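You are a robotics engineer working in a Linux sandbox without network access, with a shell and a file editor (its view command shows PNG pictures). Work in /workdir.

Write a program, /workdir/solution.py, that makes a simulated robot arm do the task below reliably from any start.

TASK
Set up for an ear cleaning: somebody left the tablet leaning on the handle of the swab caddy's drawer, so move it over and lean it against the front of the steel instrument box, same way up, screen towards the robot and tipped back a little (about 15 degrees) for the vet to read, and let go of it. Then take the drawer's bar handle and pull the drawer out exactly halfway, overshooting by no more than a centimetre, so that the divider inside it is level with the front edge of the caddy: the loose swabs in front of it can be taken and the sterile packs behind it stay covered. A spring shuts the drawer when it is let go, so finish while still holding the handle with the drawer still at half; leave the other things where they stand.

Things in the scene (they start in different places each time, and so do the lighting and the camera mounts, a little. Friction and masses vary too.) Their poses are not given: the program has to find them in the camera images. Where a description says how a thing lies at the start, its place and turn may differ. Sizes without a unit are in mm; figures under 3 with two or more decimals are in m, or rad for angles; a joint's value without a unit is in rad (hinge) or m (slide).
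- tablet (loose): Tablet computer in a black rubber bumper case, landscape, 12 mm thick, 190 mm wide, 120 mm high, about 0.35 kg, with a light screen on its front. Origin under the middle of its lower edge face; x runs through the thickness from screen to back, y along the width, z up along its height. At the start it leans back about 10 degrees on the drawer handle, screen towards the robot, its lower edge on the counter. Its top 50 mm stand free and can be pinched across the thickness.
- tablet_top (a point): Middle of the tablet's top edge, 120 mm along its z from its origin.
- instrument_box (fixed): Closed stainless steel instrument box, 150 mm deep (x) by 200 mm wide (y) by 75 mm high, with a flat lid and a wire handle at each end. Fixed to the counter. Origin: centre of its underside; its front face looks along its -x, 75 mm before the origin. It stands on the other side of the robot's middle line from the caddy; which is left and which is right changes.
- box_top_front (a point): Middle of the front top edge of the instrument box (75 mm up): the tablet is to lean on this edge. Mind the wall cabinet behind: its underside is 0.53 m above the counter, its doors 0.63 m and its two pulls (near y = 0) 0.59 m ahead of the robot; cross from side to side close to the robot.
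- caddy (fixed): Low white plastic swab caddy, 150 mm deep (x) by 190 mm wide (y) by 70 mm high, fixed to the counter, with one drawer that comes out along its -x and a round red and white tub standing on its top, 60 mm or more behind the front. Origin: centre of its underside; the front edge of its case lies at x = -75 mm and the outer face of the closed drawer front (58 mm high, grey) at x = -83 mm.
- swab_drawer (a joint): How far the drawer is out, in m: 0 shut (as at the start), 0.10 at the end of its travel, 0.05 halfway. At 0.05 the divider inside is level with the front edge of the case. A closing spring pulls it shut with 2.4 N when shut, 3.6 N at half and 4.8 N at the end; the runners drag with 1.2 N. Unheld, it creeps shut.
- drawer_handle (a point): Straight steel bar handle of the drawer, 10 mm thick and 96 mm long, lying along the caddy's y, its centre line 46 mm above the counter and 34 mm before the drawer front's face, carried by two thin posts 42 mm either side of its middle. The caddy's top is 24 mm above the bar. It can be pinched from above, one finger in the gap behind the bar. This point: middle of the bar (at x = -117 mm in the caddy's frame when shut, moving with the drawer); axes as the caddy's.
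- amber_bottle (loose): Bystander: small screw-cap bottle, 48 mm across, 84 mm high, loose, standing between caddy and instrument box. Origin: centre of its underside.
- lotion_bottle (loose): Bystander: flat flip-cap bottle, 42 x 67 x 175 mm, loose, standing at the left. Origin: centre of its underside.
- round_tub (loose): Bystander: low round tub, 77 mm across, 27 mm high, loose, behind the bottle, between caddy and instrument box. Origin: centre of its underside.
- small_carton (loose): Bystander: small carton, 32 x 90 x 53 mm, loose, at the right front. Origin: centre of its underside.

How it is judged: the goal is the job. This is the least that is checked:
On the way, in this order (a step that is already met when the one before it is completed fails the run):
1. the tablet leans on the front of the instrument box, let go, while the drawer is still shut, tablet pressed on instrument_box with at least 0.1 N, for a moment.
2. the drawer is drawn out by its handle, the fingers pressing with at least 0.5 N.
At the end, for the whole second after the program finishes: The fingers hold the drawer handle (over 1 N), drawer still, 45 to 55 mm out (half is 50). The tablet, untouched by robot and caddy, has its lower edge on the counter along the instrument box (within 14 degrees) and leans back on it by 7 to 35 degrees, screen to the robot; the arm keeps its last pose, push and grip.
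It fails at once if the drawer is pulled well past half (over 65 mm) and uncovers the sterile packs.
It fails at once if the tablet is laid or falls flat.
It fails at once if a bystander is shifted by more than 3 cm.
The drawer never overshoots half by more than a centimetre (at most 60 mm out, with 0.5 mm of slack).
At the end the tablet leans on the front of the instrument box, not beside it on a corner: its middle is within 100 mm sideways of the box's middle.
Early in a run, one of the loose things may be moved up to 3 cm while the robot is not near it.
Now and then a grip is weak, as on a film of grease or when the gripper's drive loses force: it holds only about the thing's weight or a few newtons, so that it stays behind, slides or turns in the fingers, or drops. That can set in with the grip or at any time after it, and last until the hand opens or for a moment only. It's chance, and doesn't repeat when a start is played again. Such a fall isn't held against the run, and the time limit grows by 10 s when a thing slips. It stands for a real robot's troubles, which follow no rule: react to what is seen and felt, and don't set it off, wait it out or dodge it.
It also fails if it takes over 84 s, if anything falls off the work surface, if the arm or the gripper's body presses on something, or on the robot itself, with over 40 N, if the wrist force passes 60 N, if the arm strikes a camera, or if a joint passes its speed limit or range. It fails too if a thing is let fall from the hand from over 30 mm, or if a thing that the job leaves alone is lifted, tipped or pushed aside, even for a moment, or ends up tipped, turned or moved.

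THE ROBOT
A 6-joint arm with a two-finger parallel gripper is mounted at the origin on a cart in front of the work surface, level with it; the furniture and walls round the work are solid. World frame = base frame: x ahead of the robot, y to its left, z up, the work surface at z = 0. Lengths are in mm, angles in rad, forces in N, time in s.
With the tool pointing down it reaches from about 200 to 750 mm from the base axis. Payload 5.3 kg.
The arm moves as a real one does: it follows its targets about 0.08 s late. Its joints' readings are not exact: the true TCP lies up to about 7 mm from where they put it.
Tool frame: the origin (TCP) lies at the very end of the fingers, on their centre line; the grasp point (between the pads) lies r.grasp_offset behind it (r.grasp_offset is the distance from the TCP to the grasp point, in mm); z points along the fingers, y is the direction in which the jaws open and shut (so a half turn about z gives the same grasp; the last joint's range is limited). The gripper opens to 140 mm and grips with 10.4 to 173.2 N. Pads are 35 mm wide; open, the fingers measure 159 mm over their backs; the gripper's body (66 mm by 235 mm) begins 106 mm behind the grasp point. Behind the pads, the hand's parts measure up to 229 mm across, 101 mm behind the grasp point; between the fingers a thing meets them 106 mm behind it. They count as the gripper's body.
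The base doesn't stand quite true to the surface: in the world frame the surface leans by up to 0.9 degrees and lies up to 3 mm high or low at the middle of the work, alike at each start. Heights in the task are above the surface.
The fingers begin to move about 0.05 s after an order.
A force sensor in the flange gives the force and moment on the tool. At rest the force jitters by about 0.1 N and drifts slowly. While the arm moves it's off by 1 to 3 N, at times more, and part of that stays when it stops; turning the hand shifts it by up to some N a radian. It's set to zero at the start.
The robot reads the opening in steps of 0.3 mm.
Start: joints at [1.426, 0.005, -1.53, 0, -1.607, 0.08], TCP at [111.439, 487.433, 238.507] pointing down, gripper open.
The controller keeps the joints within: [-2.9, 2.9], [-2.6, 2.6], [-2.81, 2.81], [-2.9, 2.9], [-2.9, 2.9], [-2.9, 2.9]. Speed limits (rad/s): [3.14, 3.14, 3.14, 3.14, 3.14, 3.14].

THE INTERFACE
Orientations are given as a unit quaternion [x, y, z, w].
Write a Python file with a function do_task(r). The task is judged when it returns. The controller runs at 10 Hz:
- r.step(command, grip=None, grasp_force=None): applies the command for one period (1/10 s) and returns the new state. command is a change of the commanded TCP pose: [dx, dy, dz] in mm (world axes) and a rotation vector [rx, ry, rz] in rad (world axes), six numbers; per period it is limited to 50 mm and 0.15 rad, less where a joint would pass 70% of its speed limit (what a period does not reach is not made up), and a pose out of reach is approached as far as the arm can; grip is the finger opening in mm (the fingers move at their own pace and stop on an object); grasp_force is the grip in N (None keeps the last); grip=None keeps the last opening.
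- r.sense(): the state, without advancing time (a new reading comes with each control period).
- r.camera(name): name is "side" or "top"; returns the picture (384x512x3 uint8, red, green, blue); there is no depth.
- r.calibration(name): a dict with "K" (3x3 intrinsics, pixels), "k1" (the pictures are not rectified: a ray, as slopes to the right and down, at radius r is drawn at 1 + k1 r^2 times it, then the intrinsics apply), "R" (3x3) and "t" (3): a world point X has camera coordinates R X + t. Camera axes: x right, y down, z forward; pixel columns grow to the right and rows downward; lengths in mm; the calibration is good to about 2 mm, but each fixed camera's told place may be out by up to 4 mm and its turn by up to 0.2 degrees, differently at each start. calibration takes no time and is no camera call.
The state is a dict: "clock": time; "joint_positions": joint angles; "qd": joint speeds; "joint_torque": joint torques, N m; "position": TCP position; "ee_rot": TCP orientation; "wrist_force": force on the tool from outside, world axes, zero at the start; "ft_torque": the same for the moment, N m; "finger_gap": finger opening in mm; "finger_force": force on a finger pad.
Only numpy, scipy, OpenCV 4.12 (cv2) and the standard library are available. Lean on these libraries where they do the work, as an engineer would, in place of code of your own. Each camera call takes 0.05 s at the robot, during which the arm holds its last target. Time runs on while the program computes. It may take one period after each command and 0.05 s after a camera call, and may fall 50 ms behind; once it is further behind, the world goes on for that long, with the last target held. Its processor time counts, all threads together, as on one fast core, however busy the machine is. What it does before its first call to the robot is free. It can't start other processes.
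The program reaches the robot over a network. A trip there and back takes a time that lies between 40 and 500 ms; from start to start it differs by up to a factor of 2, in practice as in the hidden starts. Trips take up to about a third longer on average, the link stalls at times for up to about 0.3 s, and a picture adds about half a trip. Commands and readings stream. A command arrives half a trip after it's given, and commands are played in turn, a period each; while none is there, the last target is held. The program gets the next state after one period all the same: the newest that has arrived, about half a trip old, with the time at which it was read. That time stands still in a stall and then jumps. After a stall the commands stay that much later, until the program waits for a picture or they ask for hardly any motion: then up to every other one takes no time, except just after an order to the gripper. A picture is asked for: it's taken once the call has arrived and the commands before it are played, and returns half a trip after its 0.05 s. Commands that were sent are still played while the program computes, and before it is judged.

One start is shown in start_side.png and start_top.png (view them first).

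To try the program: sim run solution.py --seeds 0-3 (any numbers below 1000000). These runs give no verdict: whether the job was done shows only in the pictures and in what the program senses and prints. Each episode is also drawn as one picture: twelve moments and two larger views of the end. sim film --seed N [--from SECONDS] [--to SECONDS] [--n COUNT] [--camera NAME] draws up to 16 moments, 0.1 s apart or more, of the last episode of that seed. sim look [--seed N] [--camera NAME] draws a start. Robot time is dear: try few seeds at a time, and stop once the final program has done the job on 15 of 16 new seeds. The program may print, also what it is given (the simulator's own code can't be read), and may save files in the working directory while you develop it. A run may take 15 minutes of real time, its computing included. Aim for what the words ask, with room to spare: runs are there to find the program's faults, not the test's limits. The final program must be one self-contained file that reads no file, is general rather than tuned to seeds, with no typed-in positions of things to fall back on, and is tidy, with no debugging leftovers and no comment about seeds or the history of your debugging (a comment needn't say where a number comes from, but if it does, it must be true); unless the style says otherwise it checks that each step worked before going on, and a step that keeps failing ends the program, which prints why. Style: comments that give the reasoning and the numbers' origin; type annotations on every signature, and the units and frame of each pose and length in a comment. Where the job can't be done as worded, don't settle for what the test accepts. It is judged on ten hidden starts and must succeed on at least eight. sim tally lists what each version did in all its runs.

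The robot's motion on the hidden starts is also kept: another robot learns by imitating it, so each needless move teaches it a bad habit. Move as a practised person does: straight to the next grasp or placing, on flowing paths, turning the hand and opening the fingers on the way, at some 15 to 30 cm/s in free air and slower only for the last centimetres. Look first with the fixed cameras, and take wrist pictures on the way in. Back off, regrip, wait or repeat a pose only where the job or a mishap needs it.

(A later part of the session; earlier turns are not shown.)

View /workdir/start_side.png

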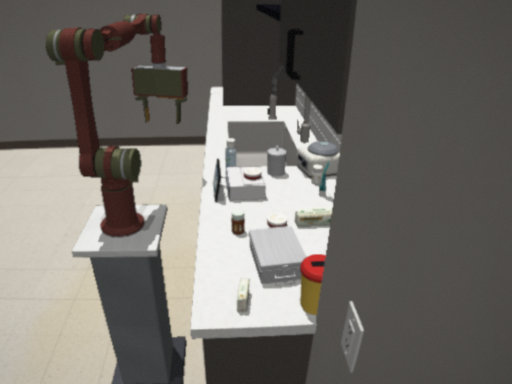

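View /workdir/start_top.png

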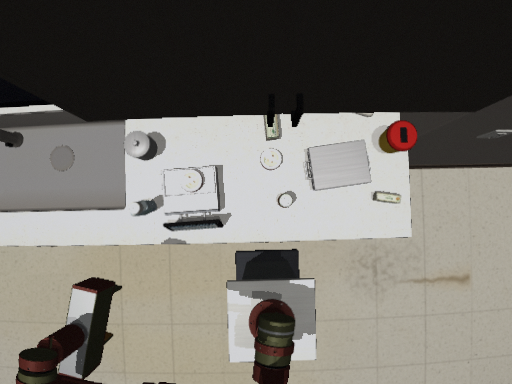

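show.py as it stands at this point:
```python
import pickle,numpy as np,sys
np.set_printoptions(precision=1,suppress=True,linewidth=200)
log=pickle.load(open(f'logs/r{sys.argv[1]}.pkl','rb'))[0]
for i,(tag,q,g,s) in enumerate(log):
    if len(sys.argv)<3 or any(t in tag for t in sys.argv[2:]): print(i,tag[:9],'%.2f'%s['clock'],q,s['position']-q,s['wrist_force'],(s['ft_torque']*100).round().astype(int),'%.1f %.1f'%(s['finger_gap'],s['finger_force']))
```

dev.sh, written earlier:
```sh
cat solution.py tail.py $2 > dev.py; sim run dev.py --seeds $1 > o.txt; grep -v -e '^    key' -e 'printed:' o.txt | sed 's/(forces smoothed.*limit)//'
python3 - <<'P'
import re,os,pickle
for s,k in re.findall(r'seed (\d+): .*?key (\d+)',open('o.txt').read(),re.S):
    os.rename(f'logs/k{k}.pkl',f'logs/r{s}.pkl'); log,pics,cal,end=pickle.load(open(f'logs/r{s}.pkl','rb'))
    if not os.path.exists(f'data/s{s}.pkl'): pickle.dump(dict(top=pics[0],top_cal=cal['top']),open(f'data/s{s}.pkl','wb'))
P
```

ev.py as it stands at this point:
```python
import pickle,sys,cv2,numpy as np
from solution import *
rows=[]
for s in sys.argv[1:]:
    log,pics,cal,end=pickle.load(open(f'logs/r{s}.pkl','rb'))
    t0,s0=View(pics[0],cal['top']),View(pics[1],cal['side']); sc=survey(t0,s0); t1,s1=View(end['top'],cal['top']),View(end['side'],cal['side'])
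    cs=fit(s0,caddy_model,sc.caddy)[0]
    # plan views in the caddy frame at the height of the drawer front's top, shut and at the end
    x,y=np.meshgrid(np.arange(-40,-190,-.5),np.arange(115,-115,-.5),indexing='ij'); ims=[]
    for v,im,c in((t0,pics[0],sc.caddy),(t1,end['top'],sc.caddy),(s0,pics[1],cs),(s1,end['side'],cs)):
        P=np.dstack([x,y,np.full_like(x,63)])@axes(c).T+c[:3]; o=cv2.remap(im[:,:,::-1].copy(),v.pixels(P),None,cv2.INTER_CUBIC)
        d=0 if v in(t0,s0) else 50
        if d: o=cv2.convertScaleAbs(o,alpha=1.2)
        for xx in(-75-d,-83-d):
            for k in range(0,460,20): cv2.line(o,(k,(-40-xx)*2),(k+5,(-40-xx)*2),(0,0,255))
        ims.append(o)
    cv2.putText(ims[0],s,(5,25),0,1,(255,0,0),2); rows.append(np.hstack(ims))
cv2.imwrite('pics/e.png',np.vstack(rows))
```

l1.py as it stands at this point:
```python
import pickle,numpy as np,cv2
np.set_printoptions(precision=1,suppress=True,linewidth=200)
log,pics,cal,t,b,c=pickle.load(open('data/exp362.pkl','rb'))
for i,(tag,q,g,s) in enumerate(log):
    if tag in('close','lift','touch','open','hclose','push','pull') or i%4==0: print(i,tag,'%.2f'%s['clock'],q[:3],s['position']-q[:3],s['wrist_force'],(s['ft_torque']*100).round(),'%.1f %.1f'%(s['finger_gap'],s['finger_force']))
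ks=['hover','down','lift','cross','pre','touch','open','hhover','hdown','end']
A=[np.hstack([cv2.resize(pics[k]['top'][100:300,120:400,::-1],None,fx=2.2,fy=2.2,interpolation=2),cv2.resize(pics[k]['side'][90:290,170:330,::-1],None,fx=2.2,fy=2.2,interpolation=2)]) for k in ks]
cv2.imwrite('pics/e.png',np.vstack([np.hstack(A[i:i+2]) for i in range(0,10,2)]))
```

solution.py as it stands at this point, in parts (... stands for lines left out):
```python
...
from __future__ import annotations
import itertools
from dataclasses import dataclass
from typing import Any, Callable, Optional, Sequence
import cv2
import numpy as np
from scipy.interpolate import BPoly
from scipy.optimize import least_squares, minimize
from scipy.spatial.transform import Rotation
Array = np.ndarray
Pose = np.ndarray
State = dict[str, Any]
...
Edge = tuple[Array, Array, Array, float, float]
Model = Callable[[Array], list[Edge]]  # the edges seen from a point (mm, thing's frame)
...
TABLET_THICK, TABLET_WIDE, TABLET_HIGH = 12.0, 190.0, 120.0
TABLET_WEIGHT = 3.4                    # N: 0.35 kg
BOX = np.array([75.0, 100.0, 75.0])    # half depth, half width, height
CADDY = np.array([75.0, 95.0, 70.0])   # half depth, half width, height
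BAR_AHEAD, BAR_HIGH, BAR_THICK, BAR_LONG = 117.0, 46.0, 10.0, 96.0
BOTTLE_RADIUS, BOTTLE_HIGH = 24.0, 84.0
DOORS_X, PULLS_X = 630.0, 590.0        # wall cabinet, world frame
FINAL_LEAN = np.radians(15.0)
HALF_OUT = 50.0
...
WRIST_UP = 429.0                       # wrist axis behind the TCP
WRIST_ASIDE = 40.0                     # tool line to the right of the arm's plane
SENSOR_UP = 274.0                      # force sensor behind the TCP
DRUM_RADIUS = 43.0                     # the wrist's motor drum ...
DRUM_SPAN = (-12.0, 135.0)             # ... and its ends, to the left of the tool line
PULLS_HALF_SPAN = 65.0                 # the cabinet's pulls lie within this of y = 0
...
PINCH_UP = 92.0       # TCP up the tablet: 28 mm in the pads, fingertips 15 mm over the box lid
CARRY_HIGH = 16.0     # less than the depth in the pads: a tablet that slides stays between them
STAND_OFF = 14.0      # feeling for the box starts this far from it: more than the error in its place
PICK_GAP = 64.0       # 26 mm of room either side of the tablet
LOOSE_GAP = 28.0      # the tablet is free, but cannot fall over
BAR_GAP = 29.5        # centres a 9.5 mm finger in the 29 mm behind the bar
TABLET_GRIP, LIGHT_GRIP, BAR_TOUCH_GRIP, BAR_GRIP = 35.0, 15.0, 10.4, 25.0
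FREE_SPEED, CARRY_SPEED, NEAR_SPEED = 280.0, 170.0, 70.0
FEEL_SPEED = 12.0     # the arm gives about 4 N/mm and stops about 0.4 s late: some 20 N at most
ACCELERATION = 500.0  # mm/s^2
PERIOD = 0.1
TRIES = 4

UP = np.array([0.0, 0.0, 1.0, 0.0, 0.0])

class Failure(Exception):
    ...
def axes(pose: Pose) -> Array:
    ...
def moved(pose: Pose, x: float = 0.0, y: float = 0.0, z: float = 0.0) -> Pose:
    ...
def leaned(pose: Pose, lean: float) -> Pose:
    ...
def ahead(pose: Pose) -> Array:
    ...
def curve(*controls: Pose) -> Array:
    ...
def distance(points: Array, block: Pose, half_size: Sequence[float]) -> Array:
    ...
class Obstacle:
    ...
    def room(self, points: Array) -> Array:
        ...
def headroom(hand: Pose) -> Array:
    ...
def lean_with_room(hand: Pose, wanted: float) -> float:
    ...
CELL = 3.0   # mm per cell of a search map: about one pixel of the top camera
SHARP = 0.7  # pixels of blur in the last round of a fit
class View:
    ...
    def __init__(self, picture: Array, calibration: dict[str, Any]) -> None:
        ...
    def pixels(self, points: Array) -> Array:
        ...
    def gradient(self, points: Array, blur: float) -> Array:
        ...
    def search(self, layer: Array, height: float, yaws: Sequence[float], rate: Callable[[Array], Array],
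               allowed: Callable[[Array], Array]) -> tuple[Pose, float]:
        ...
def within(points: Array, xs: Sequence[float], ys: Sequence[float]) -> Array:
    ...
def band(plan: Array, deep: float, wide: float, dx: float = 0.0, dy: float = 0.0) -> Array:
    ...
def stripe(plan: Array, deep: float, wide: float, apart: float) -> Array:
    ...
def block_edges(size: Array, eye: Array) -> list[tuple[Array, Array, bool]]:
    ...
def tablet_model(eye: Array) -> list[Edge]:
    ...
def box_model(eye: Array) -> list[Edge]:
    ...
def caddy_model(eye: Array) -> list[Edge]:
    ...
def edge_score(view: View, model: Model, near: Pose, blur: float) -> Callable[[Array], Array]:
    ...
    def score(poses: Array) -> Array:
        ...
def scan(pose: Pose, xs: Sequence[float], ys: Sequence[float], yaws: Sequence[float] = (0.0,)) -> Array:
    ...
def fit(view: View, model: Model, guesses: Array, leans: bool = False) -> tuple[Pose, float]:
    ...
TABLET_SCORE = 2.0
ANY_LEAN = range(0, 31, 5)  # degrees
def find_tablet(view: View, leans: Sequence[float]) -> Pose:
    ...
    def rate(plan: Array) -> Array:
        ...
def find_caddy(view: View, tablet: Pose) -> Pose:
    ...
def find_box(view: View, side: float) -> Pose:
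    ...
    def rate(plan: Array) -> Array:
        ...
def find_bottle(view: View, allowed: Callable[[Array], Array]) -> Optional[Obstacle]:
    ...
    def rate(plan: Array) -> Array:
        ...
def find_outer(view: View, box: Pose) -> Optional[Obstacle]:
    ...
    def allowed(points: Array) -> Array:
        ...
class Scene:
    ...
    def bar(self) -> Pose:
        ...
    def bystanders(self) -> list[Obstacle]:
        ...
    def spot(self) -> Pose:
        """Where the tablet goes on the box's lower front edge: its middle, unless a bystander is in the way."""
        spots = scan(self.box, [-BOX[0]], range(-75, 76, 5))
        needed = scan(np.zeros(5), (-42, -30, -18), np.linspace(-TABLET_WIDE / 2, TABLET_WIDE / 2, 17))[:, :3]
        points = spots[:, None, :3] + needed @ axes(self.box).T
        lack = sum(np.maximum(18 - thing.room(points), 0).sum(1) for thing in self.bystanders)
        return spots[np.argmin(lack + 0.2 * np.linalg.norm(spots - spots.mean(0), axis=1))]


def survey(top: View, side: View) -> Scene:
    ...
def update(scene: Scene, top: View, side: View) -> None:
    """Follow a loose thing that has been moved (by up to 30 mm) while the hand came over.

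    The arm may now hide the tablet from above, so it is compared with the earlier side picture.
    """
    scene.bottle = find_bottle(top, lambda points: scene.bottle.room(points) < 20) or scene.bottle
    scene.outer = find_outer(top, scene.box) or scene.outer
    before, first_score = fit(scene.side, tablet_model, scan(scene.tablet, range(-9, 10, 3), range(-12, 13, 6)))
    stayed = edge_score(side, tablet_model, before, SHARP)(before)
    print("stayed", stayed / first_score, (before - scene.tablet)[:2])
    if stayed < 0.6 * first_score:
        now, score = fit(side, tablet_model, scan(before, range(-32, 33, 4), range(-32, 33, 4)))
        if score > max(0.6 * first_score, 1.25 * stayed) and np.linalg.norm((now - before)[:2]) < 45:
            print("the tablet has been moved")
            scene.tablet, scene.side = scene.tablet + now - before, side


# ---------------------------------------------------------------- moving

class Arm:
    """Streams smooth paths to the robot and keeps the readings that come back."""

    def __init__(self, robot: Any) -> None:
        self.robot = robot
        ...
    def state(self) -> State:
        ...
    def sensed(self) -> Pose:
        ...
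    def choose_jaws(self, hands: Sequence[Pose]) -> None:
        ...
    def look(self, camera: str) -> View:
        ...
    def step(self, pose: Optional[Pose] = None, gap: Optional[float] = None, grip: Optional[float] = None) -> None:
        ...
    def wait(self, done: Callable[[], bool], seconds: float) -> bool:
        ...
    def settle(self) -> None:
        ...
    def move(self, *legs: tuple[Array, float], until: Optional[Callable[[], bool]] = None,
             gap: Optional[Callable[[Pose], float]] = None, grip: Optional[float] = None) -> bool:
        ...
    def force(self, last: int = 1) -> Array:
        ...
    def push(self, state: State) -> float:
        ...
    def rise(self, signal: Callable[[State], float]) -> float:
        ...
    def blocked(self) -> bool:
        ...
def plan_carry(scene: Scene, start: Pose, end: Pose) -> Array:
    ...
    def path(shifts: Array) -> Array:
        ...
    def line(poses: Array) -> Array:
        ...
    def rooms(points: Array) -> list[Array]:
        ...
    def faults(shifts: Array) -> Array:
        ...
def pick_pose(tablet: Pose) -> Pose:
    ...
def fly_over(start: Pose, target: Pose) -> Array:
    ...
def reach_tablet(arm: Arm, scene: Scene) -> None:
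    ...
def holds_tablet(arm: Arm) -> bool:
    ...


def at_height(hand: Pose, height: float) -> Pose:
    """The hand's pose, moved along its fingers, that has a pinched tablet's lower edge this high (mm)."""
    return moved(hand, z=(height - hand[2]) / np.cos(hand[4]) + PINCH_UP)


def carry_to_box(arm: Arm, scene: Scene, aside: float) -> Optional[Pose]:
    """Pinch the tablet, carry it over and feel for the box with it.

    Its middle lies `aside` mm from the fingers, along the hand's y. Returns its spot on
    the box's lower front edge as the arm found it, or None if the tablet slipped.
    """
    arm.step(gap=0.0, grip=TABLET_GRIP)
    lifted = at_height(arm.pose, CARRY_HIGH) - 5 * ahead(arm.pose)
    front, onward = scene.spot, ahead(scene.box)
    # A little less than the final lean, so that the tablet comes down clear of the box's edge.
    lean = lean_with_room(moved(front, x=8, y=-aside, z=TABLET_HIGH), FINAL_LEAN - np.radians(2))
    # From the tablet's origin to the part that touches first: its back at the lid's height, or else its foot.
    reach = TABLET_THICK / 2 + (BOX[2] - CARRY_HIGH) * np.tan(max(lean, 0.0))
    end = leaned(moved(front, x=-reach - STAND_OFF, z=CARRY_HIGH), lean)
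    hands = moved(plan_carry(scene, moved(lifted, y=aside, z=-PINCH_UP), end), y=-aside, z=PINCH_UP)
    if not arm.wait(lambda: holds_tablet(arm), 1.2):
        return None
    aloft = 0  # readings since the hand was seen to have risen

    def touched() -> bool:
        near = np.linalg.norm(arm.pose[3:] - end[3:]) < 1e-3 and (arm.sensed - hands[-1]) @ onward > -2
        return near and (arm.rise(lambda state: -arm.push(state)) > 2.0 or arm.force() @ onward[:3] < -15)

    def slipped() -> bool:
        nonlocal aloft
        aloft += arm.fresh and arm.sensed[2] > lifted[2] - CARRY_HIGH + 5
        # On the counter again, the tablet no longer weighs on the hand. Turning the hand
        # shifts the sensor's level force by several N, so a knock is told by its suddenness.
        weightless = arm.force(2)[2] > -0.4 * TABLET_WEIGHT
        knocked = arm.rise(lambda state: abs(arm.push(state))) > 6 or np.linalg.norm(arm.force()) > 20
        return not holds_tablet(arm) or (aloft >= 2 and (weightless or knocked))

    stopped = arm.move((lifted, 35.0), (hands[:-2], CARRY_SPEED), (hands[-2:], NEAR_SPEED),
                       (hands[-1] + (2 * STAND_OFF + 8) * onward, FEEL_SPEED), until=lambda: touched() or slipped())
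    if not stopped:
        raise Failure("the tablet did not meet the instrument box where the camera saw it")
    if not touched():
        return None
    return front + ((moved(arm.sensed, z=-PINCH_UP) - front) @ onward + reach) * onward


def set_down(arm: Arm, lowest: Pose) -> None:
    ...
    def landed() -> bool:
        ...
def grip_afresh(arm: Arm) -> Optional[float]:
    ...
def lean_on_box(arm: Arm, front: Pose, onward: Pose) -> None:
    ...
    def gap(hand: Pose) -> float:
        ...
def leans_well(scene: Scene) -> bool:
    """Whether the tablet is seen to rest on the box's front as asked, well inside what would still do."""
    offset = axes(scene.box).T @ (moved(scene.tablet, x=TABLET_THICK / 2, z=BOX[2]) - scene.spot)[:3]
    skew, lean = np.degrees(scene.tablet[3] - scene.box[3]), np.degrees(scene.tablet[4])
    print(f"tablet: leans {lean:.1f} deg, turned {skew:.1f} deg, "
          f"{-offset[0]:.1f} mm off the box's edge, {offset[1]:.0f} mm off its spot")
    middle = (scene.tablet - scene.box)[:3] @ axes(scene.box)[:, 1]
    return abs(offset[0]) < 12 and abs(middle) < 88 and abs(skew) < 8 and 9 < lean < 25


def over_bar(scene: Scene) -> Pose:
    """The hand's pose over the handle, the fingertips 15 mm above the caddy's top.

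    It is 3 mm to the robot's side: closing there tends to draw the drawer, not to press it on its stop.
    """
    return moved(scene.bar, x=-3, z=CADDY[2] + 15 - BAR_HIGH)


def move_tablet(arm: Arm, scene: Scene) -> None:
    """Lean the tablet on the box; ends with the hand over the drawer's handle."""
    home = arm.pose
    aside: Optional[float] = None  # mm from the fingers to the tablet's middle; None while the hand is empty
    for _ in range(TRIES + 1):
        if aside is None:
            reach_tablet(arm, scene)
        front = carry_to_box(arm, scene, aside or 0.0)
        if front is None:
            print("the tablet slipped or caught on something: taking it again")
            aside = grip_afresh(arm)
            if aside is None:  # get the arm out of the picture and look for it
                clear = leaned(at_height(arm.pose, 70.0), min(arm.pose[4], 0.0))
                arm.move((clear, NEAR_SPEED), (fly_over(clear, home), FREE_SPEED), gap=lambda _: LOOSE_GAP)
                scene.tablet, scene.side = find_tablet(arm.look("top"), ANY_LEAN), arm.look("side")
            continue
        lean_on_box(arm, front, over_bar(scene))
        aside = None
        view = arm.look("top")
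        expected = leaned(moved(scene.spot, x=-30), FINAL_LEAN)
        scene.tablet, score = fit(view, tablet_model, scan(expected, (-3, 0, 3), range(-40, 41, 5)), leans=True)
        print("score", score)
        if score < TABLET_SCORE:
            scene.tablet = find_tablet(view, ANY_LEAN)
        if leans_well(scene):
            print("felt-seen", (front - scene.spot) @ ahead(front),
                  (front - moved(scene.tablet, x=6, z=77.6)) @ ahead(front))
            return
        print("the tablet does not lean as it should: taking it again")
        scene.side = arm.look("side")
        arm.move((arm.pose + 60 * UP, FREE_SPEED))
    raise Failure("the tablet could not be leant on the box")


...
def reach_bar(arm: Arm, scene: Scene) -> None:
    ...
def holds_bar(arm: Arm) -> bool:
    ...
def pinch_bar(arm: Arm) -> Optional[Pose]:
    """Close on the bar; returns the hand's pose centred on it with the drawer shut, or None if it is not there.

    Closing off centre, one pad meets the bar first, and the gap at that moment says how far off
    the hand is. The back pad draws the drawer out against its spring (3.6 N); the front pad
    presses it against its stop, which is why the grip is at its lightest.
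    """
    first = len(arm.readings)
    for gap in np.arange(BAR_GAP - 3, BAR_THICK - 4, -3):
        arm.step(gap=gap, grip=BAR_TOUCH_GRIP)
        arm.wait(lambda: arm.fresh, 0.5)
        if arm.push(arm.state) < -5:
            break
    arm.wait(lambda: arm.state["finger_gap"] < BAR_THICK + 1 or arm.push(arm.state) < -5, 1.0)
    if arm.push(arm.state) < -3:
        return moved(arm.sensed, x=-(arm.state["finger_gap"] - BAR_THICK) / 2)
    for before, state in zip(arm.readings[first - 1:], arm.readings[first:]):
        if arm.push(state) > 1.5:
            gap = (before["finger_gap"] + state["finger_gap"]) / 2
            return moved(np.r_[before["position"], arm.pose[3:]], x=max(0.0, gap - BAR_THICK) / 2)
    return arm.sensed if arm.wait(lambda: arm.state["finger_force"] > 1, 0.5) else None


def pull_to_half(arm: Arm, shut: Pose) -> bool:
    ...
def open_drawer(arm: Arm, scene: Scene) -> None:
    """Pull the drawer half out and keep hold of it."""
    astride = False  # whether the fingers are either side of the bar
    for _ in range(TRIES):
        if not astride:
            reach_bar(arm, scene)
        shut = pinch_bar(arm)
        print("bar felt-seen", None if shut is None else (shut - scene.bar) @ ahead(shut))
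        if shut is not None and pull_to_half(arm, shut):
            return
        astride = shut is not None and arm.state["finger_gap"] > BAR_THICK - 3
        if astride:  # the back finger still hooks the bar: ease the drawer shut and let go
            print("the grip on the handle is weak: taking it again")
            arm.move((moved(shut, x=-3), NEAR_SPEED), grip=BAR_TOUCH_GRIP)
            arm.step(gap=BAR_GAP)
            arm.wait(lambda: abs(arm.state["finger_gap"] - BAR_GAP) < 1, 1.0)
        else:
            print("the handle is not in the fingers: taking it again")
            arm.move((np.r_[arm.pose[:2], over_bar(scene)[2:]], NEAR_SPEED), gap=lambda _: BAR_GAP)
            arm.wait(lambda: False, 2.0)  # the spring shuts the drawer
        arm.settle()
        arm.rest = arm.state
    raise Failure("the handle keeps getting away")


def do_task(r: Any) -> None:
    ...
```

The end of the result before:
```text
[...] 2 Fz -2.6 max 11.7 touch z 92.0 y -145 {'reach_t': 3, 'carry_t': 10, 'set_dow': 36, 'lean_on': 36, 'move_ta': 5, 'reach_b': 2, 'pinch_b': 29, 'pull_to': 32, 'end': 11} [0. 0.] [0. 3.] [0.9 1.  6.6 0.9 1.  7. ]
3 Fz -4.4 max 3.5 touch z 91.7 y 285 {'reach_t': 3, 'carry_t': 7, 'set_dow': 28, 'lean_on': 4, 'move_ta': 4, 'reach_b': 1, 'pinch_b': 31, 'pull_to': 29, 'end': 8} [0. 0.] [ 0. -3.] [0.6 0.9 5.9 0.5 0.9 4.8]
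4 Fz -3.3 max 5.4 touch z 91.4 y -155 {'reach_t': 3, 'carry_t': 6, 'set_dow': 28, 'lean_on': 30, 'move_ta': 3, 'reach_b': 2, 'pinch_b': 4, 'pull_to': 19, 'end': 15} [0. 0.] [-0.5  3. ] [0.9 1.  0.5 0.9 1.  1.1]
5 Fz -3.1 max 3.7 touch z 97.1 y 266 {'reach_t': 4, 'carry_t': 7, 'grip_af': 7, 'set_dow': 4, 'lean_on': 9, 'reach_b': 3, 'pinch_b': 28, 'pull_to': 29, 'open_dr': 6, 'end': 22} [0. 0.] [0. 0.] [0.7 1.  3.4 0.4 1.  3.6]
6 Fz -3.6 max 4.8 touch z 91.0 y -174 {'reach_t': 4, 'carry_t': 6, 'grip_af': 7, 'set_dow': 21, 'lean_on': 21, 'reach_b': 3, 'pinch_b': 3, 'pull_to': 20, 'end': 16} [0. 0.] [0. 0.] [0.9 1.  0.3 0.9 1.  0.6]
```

```bash
cd /workdir; python3 show.py 155 carry set_down lean_on | cut -c1-130 | sed -n '38,85p'; python3 show.py 5 set_down lean_on | tail -42 | head -18 | cut -c1-130; python3 - <<'E'
import pickle,cv2,numpy as np
rows=[]
for s,(x,y) in((155,(330,220)),(134,(140,200))):
    log,pics,cal,end=pickle.load(open(f'logs/r{s}.pkl','rb'))
    rows.append(np.hstack([cv2.resize(p[y-40:y+30,x-20:x+70,::-1],None,fx=7,fy=7,interpolation=2) for p in(pics[0],pics[4],cv2.absdiff(pics[0],pics[4]))]))
cv2.imwrite('pics/e.png',np.vstack(rows))
E
```

View /workdir/pics/e.png

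```text
68 carry_to_ 8.61 [ 347.8 -266.5  106.3] [-12.   32.3   3.1] [-1.4 -0.5 -3.2] [ -1 -34   4] 11.7 34.6
69 carry_to_ 8.71 [ 351.5 -272.4  106.1] [-10.   26.3   3.1] [-0.3 -1.  -3.1] [ -2 -49   5] 11.7 34.6
70 carry_to_ 8.80 [ 354.9 -277.6  105.8] [-9.2 23.9  3.1] [-0.8 -0.3 -4.7] [  8 -48   3] 11.7 34.6
71 carry_to_ 8.91 [ 357.2 -280.6  105.7] [-7.4 19.3  3. ] [-0.6  0.4 -3.2] [ 20 -53   1] 11.7 34.6
72 carry_to_ 9.01 [ 358.6 -281.3  105.6] [-5.7 12.6  2.6] [-0.7  0.5 -3. ] [ 15 -58   2] 11.7 34.6
73 carry_to_ 9.11 [ 359.8 -281.   105.6] [-4.1  5.9  1.7] [-1.  -0.8 -4. ] [  8 -67   4] 11.7 34.6
74 carry_to_ 9.20 [ 361.  -280.8  105.6] [-3.5  1.9  1. ] [-0.7  0.4 -3.2] [ 11 -68   5] 11.7 34.6
75 carry_to_ 9.31 [ 362.2 -280.5  105.6] [-3.4  0.   0.5] [-1.   0.5 -4.2] [ 17 -66   3] 11.7 34.6
76 carry_to_ 9.41 [ 363.3 -280.3  105.6] [-3.8 -0.7  0.4] [-1.   0.4 -3.8] [ 21 -65   1] 11.7 34.6
77 carry_to_ 9.51 [ 364.5 -280.   105.6] [-4.2 -1.3  0.4] [-0.6  0.7 -3.5] [ 21 -68   2] 11.7 34.6
78 carry_to_ 9.60 [ 365.7 -279.8  105.6] [-4.7 -1.9  0.5] [-0.6  0.5 -3.7] [ 20 -67   2] 11.7 34.6
79 carry_to_ 9.71 [ 366.8 -279.5  105.6] [-5.  -1.9  0.5] [-3.7 -1.8 -4.2] [-48  12  16] 11.7 34.6
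80 lean_on_b 9.79 [ 362.5 -280.5  104.9] [-0.3 -0.9  1.1] [-5.9 -2.8 -4.7] [-65  78  17] 12.0 34.6
81 lean_on_b 9.91 [ 358.1 -281.4  104.2] [4.5 0.2 1.8] [-9.  -4.4 -5.3] [-108  166   22] 12.0 34.8
82 lean_on_b 10.00 [ 355.2 -282.1  103.8] [7.7 0.9 2.2] [-9.8 -4.8 -4.6] [-117  196   23] 12.0 34.9
83 lean_on_b 10.08 [ 354.3 -282.2  103.6] [8.5 1.1 2.3] [-8.4 -4.3 -2.2] [-97 184  18] 12.0 34.8
84 set_down 10.20 [ 354.3 -282.2  101.3] [5.2 1.5 4. ] [-0.8 -0.4 -3.2] [ 19 -76   1] 11.7 34.6
85 set_down 10.30 [ 354.3 -282.2   99.2] [2.  1.4 5.1] [-1.1  0.5 -3.5] [ 23 -68   3] 11.7 34.6
86 set_down 10.41 [ 354.3 -282.2   97.7] [0.6 0.9 6.1] [-0.4  0.5 -2.4] [ 27 -69   1] 12.0 15.0
87 set_down 10.51 [ 354.3 -282.2   96.7] [0.3 0.5 5.3] [-0.6 -0.1 -3.7] [ 21 -66   2] 12.0 15.0
88 set_down 10.61 [ 354.3 -282.2   95.8] [0.1 0.2 4.2] [-0.4  0.4 -2.1] [ 19 -68   5] 12.0 15.0
89 set_down 10.69 [ 354.3 -282.2   94.9] [ 0.2 -0.   4.2] [-0.1  1.1  2.1] [ 26 -55   1] 12.0 15.0
90 set_down 10.81 [ 354.3 -282.2   99.1] [ 0.3 -0.3 -1. ] [-0.9  0.9  1.7] [ 21 -48   3] 12.0 15.0
91 set_down 10.91 [ 354.3 -282.2   99.1] [ 0.2 -0.3 -1.8] [-1.3  0.4  1.1] [ 16 -43   5] 12.0 15.0
92 set_down 11.01 [ 354.3 -282.2   99.1] [ 0.2 -0.3 -2.3] [-1.4  0.3 -0.1] [ 18 -40   2] 12.0 15.0
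93 lean_on_b 11.10 [ 356.7 -281.7  101.6] [-2.1 -0.9 -4.8] [-1.8  0.3 -2.7] [ 17 -48   3] 12.0 15.0
94 lean_on_b 11.21 [ 357.8 -281.5  105.5] [-3.3 -1.2 -8.6] [-0.7 -0.6 -1.3] [  2 -54   6] 25.0 0.0
95 lean_on_b 11.31 [ 359.  -281.2  112.3] [ -5.6  -0.9 -15. ] [-1.2  0.7 -2.2] [ 20 -45   1] 27.6 0.0
96 lean_on_b 11.41 [ 360.8 -280.8  121.3] [ -6.2  -1.9 -20.7] [-1.1  0.7  0.2] [ 15 -47   3] 28.3 0.0
97 lean_on_b 11.49 [ 362.7 -280.2  130.9] [ -6.4  -2.1 -27.1] [-0.6  0.  -2.1] [  7 -46   3] 41.3 0.0
98 lean_on_b 11.61 [ 364.5 -276.1  138. ] [ -5.9  -4.8 -27. ] [-1.2  0.4 -1.9] [ 14 -43   3] 45.5 0.0
99 lean_on_b 11.71 [ 366.3 -264.7  140.9] [ -5.5 -15.7 -20.6] [-1.5  0.2 -0.6] [ 11 -34   2] 45.8 0.0
100 lean_on_b 11.80 [ 368.4 -246.6  141.9] [ -5.5 -33.2 -12.2] [-1.1 -1.3 -0.4] [ -2 -20   2] 46.1 0.0
101 lean_on_b 11.89 [ 371.1 -223.7  142.9] [ -5.  -54.   -4.2] [-2.1 -2.3 -1.4] [-16  -5   3] 46.1 0.0
102 lean_on_b 12.01 [ 374.2 -197.4  143.8] [ -6.5 -70.9   0.9] [-1.9 -2.7  0.7] [-23  -9   4] 46.1 0.0
103 lean_on_b 12.11 [ 377.5 -169.7  144.4] [ -9.1 -81.    0.8] [-1.  -3.1 -1.3] [-15 -10   2] 46.1 0.0
104 lean_on_b 12.20 [ 380.8 -141.9  144.7] [-10.6 -88.2   1.2] [-2.  -1.   0.4] [-11  -7   2] 46.1 0.0
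105 lean_on_b 12.31 [ 384.1 -114.1  144.7] [-11.  -87.9   2.3] [-1.9 -0.4  0.5] [-1 -8  2] 46.1 0.0
106 lean_on_b 12.40 [387.4 -86.3 144.2] [-11.8 -90.3   3.4] [ 0.1 -0.3 -1. ] [-4 -6 -1] 46.1 0.0
107 lean_on_b 12.50 [390.6 -58.5 143.4] [-12.4 -90.1   4.7] [-0.3 -0.4  0.7] [-2 -5 -1] 32.8 0.0
108 lean_on_b 12.61 [393.9 -30.7 142.1] [-12.1 -87.8   6.1] [-0.3  0.3 -0.2] [-2 -1  0] 29.9 0.0
109 lean_on_b 12.71 [397.2  -3.  140.2] [-11.9 -87.8   7.6] [-0.9 -0.7 -0.4] [3 1 2] 29.6 0.0
110 lean_on_b 12.80 [400.5  24.7 137.6] [-12.1 -90.2   9.5] [-1.5 -1.1  0.3] [-1  5  1] 29.6 0.0
111 lean_on_b 12.90 [403.7  52.3 134.1] [-11.9 -90.1  11.8] [-2.3  0.6 -0.4] [0 6 1] 29.6 0.0
112 lean_on_b 13.00 [407.   79.6 129.3] [-11.7 -89.8  15. ] [-0.4  0.7 -1.1] [0 5 1] 29.6 0.0
113 lean_on_b 13.10 [410.  105.3 123. ] [-10.9 -88.   20.7] [-0.1  0.1  2.2] [ 1 -2  1] 29.6 0.0
114 lean_on_b 13.21 [412.6 127.2 115.1] [-11.3 -80.4  24.3] [-1.6  1.4  0.8] [4 4 1] 29.6 0.0
115 lean_on_b 13.30 [414.5 143.2 106.1] [-12.  -71.9  27.4] [-1.7  1.  -0.2] [6 9 0] 29.6 0.0
179 lean_on_b 19.52 [473.5 263.6 105.3] [0.1 0.3 1.1] [-4.1  1.7 -1.6] [ 48 113  -6] 11.7 35.1
180 lean_on_b 19.62 [469.2 264.8 104.6] [ 4.8 -1.   1.7] [-6.5  2.5 -0.4] [ 68 191  -6] 11.7 35.2
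181 lean_on_b 19.72 [466.  265.7 104.1] [ 8.3 -1.9  2.2] [-7.4  2.6  1.4] [ 83 253  -8] 11.7 35.3
182 lean_on_b 19.82 [465.1 266.  104. ] [ 9.1 -2.2  2.2] [-5.1  3.6  6.5] [110 214 -15] 11.7 35.2
183 set_down 19.91 [465.1 266.  101.6] [ 6.2 -3.   3.3] [ 2.3 -1.3 -3.2] [-31 -71   9] 11.7 35.0
184 set_down 20.02 [465.1 266.   99.5] [ 2.6 -2.2  3.8] [ 1.8 -0.8 -3.1] [-24 -75   7] 11.7 35.0
185 set_down 20.12 [465.1 266.   98. ] [ 0.9 -1.3  5.3] [ 1.4 -0.7 -3. ] [-25 -74   5] 12.0 15.0
186 set_down 20.21 [465.1 266.   97. ] [ 0.4 -0.5  5.5] [ 2.  -0.6 -2.8] [-22 -78   4] 12.0 15.0
187 set_down 20.31 [465.1 266.   96.1] [ 0.1 -0.   4.5] [ 1.3 -0.6 -2.1] [-23 -65   6] 12.0 15.0
188 set_down 20.42 [465.1 266.   95.2] [0.3 0.4 4.3] [ 2.1 -1.7  2.4] [-29 -56  10] 12.0 15.0
189 set_down 20.52 [465.1 266.   99.6] [ 0.3  0.7 -0.9] [ 2.7 -0.6  2.5] [-19 -57   9] 12.0 15.0
190 set_down 20.62 [465.1 266.   99.6] [ 0.2  0.8 -1.8] [ 2.5 -1.2  2.7] [-20 -54   9] 12.0 15.0
191 set_down 20.73 [465.1 266.   99.6] [ 0.1  0.9 -2.5] [ 2.2 -1.5  2.1] [-16 -53   8] 12.0 15.0
192 lean_on_b 20.82 [468.1 265.1 101.6] [-2.9  1.7 -4.5] [ 2.1 -1.5  2. ] [-24 -48  10] 12.0 15.0
193 lean_on_b 20.93 [469.7 264.7 104.8] [-4.5  2.1 -7.7] [ 1.9 -1.3  0.9] [-19 -54   9] 24.0 0.2
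194 lean_on_b 21.01 [470.8 264.4 110.3] [ -6.2   2.1 -13.1] [ 2.4 -1.1  0.7] [-15 -64   7] 27.3 0.2
195 lean_on_b 21.12 [472.4 263.9 118.7] [ -6.7   3.2 -17.7] [ 2.6 -1.5  0.6] [-24 -60   8] 27.9 0.1
196 lean_on_b 21.23 [474.3 263.4 128.3] [ -6.3   4.2 -23.4] [ 2.6 -0.3  1.4] [-11 -55   7] 41.3 0.0
```

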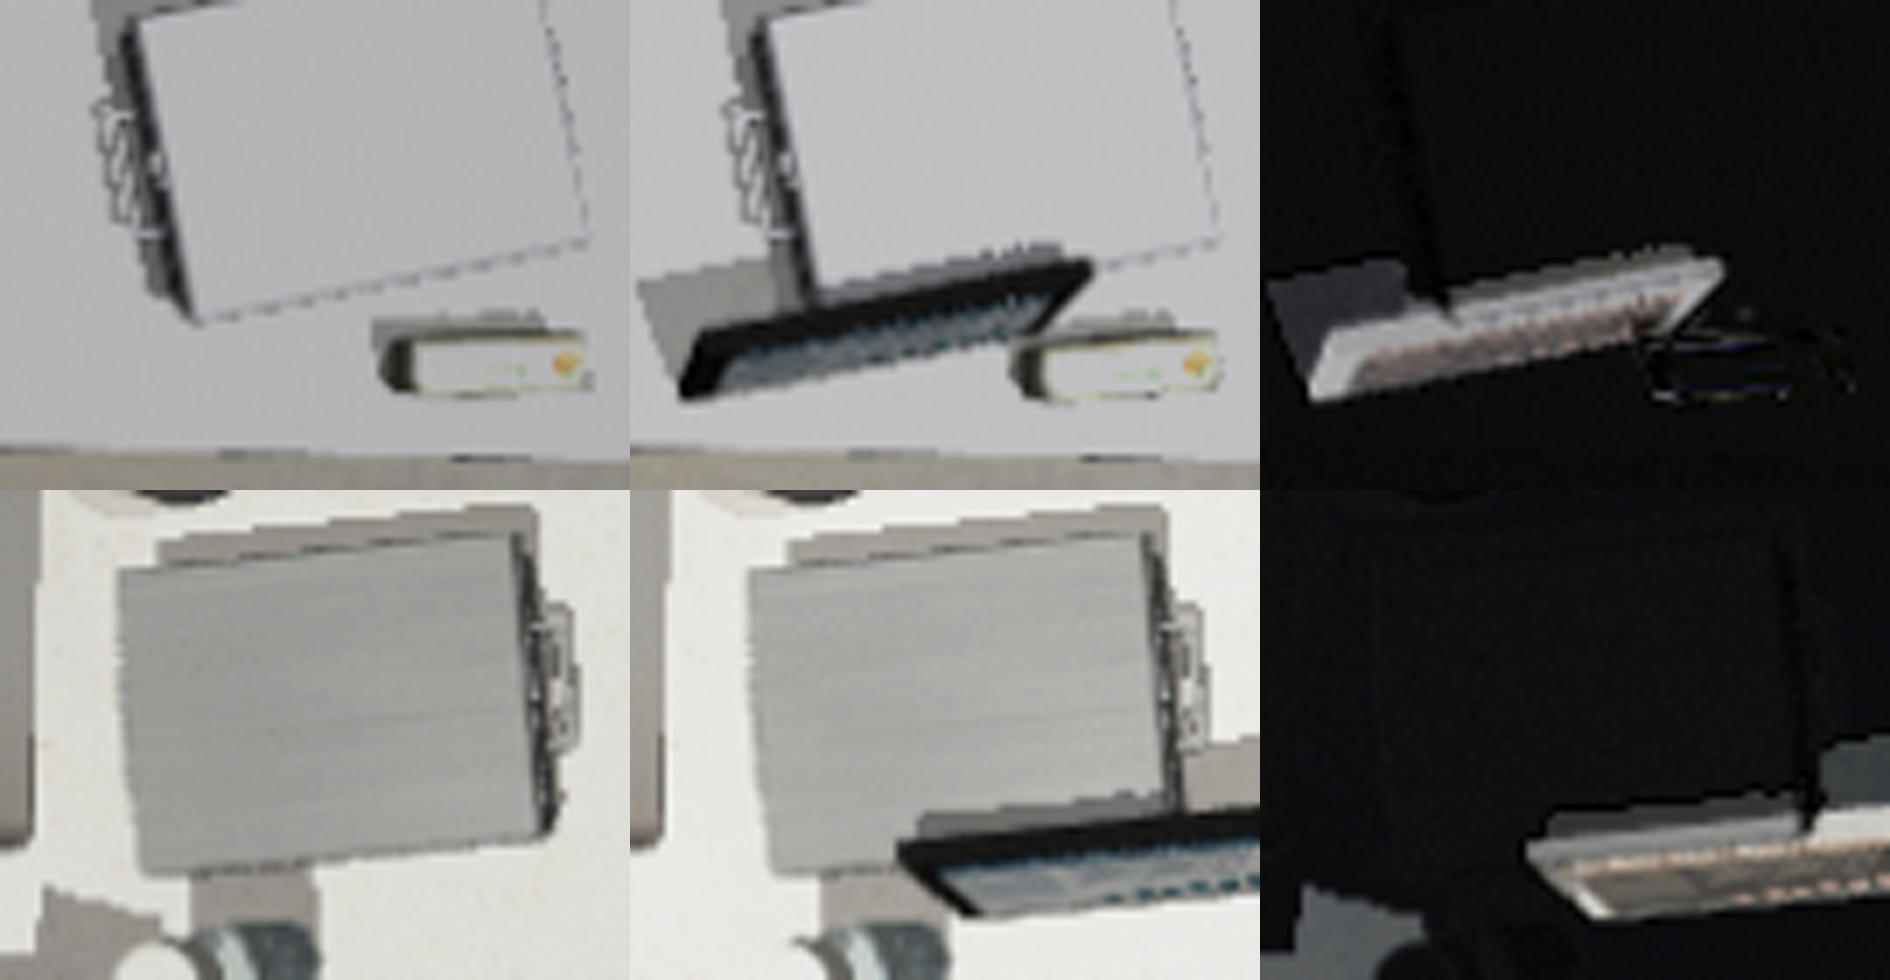

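```bash
cd /workdir; python3 - <<'E'
s=open('solution.py').read()
def rep(a,b):
    global s
    assert s.count(a)==1,a
    s=s.replace(a,b)
rep('range(-75, 76, 5)','range(-85, 86, 5)')
rep('''        lack = sum(np.maximum(18 - thing.room(points), 0).sum(1) for thing in self.bystanders)
        return spots[np.argmin(lack + 0.2 * np.linalg.norm(spots - spots.mean(0), axis=1))]''','''        lack = sum((np.maximum(18 - thing.room(points), 0) ** 2).sum(1) for thing in self.bystanders)
        return spots[np.argmin(lack + 0.02 * ((spots - spots.mean(0)) ** 2).sum(1))]''')
rep('''        needed = scan(''','''        # The strip of counter that the tablet's lower part sweeps there (mm from the spot, box's frame).
        needed = scan(''')
rep('abs(middle) < 88','abs(middle) < 95')
a=s.index('    stayed = edge_score'); b=s.index('# ---------------------------------------------------------------- moving')
s=s[:a]+'''    now, score = fit(side, tablet_model, scan(before, range(-32, 33, 4), range(-32, 33, 4)))
    stayed = edge_score(side, tablet_model, before, SHARP)(before)
    # Less than 10 mm is no matter to the open fingers, and within the error of this view.
    if 10 < np.linalg.norm((now - before)[:2]) < 45 and score > max(0.7 * first_score, 1.05 * stayed):
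        print("the tablet has been moved")
        scene.tablet, scene.side = scene.tablet + now - before, side


'''+s[b:]
rep('''    aloft = 0  # readings since the hand was seen to have risen
''','''    loads: list[float] = []  # N hanging on the hand, at each reading since it was seen to have risen
''')
a=s.index('        nonlocal aloft'); b=s.index('    stopped = arm.move((lifted')
s=s[:a]+'''        if arm.fresh and arm.sensed[2] > lifted[2] - CARRY_HIGH + 5:
            loads.append(-arm.force()[2])
        if not holds_tablet(arm):
            return True
        if len(loads) < 3:
            return False
        # On the counter, the tablet doesn't weigh on the hand: either it never came up, or its weight has just gone.
        weightless = np.median(loads[-4:]) < 0.3 * TABLET_WEIGHT
        unloaded = len(loads) > 5 and np.median(loads) - np.mean(loads[-2:]) > 0.65 * TABLET_WEIGHT
        # Turning the hand shifts the level force by several N, so a knock is told by its suddenness.
        knocked = arm.rise(lambda state: abs(arm.push(state))) > 6 or np.linalg.norm(arm.force()) > 20
        return weightless or unloaded or knocked

'''+s[b:]
rep('        print("score", score)\n','')
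rep('''            print("felt-seen", (front - scene.spot) @ ahead(front),
                  (front - moved(scene.tablet, x=6, z=77.6)) @ ahead(front))
''','')
rep('''        print("bar felt-seen", None if shut is None else (shut - scene.bar) @ ahead(shut))
''','')
rep('''    It is 3 mm to the robot's side: closing there tends to draw the drawer, not to press it on its stop.
    """
    return moved(scene.bar, x=-3,''','''    It errs by 4 mm to the robot's side, where a finger only draws the drawer; the other way it meets the stop.
    """
    return moved(scene.bar, x=-4,''')
rep('if arm.push(arm.state) < -3:','if arm.push(arm.state) < -1.5:')
rep('FEEL_SPEED = 12.0     # the arm gives about 4 N/mm and stops about 0.4 s late: some 20 N at most','FEEL_SPEED = 12.0     # a touch stops the arm about 0.4 s late, which at this speed costs 10 to 30 N')
open('solution.py','w').write(s)
E
cat > f3.py <<'E'
_lw=leans_well; _n=[0]
def leans_well(sc):
    _n[0]+=1; return _lw(sc) and _n[0]>1
_od=open_drawer
def open_drawer(arm,sc):
    sc.caddy=moved(sc.caddy,x=14); _od(arm,sc)
E
(cat fakeA.py; cat <<'E'
FAKE=make([('carry_to_box',20,13.5)])
# hide the slip for a while so that the hand runs off the tablet, then let the jaws shut
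_st=Spoof.step; _c=[0]; _last=[None]
def st(s,c,g,f):
    if g==13.5:
        _c[0]+=1
        if _c[0]>9: g=0
    o=_st(s,c,g,f)
    if 0<_c[0]<=9 and g==13.5: o=dict(o,finger_force=35.,finger_gap=12.,wrist_force=_last[0]['wrist_force'],ft_torque=_last[0]['ft_torque'])
    else: _last[0]=o
    return o
Spoof.step=st
E
) > f4.py; bash dev.sh 7 f3.py; bash dev.sh 11 f4.py
```

```text
seed 7: stopped at 28.76 s: the force at the wrist passed 60 N (28.76 s, 0.18 s of it while the program computed)
  peaks : {'wrist_N': 60.5, 'joint_speed': 0.31}
    tablet: leans 13.8 deg, turned -0.1 deg, 4.2 mm off the box's edge, -2 mm off its spot
    the tablet does not lean as it should: taking it again
    the tablet has been moved
    tablet: leans 14.0 deg, turned -0.3 deg, 4.6 mm off the box's edge, 3 mm off its spot
seed 7 drawn, picture: /workdir/pics/film_27_7.png
1 run
seed 11: ran (48.69 s, 0.76 s of it while the program computed)
  peaks : {'wrist_N': 5.22, 'joint_speed': 0.27}
    FAKE carry_to_box 20
    the tablet slipped or caught on something: taking it again
    the tablet slipped or caught on something: taking it again
    the tablet slipped or caught on something: taking it again
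    the tablet slipped or caught on something: taking it again
    the tablet slipped or caught on something: taking it again
    stopped: the tablet could not be leant on the box
seed 11 drawn, picture: /workdir/pics/film_28_11.png
1 run
```

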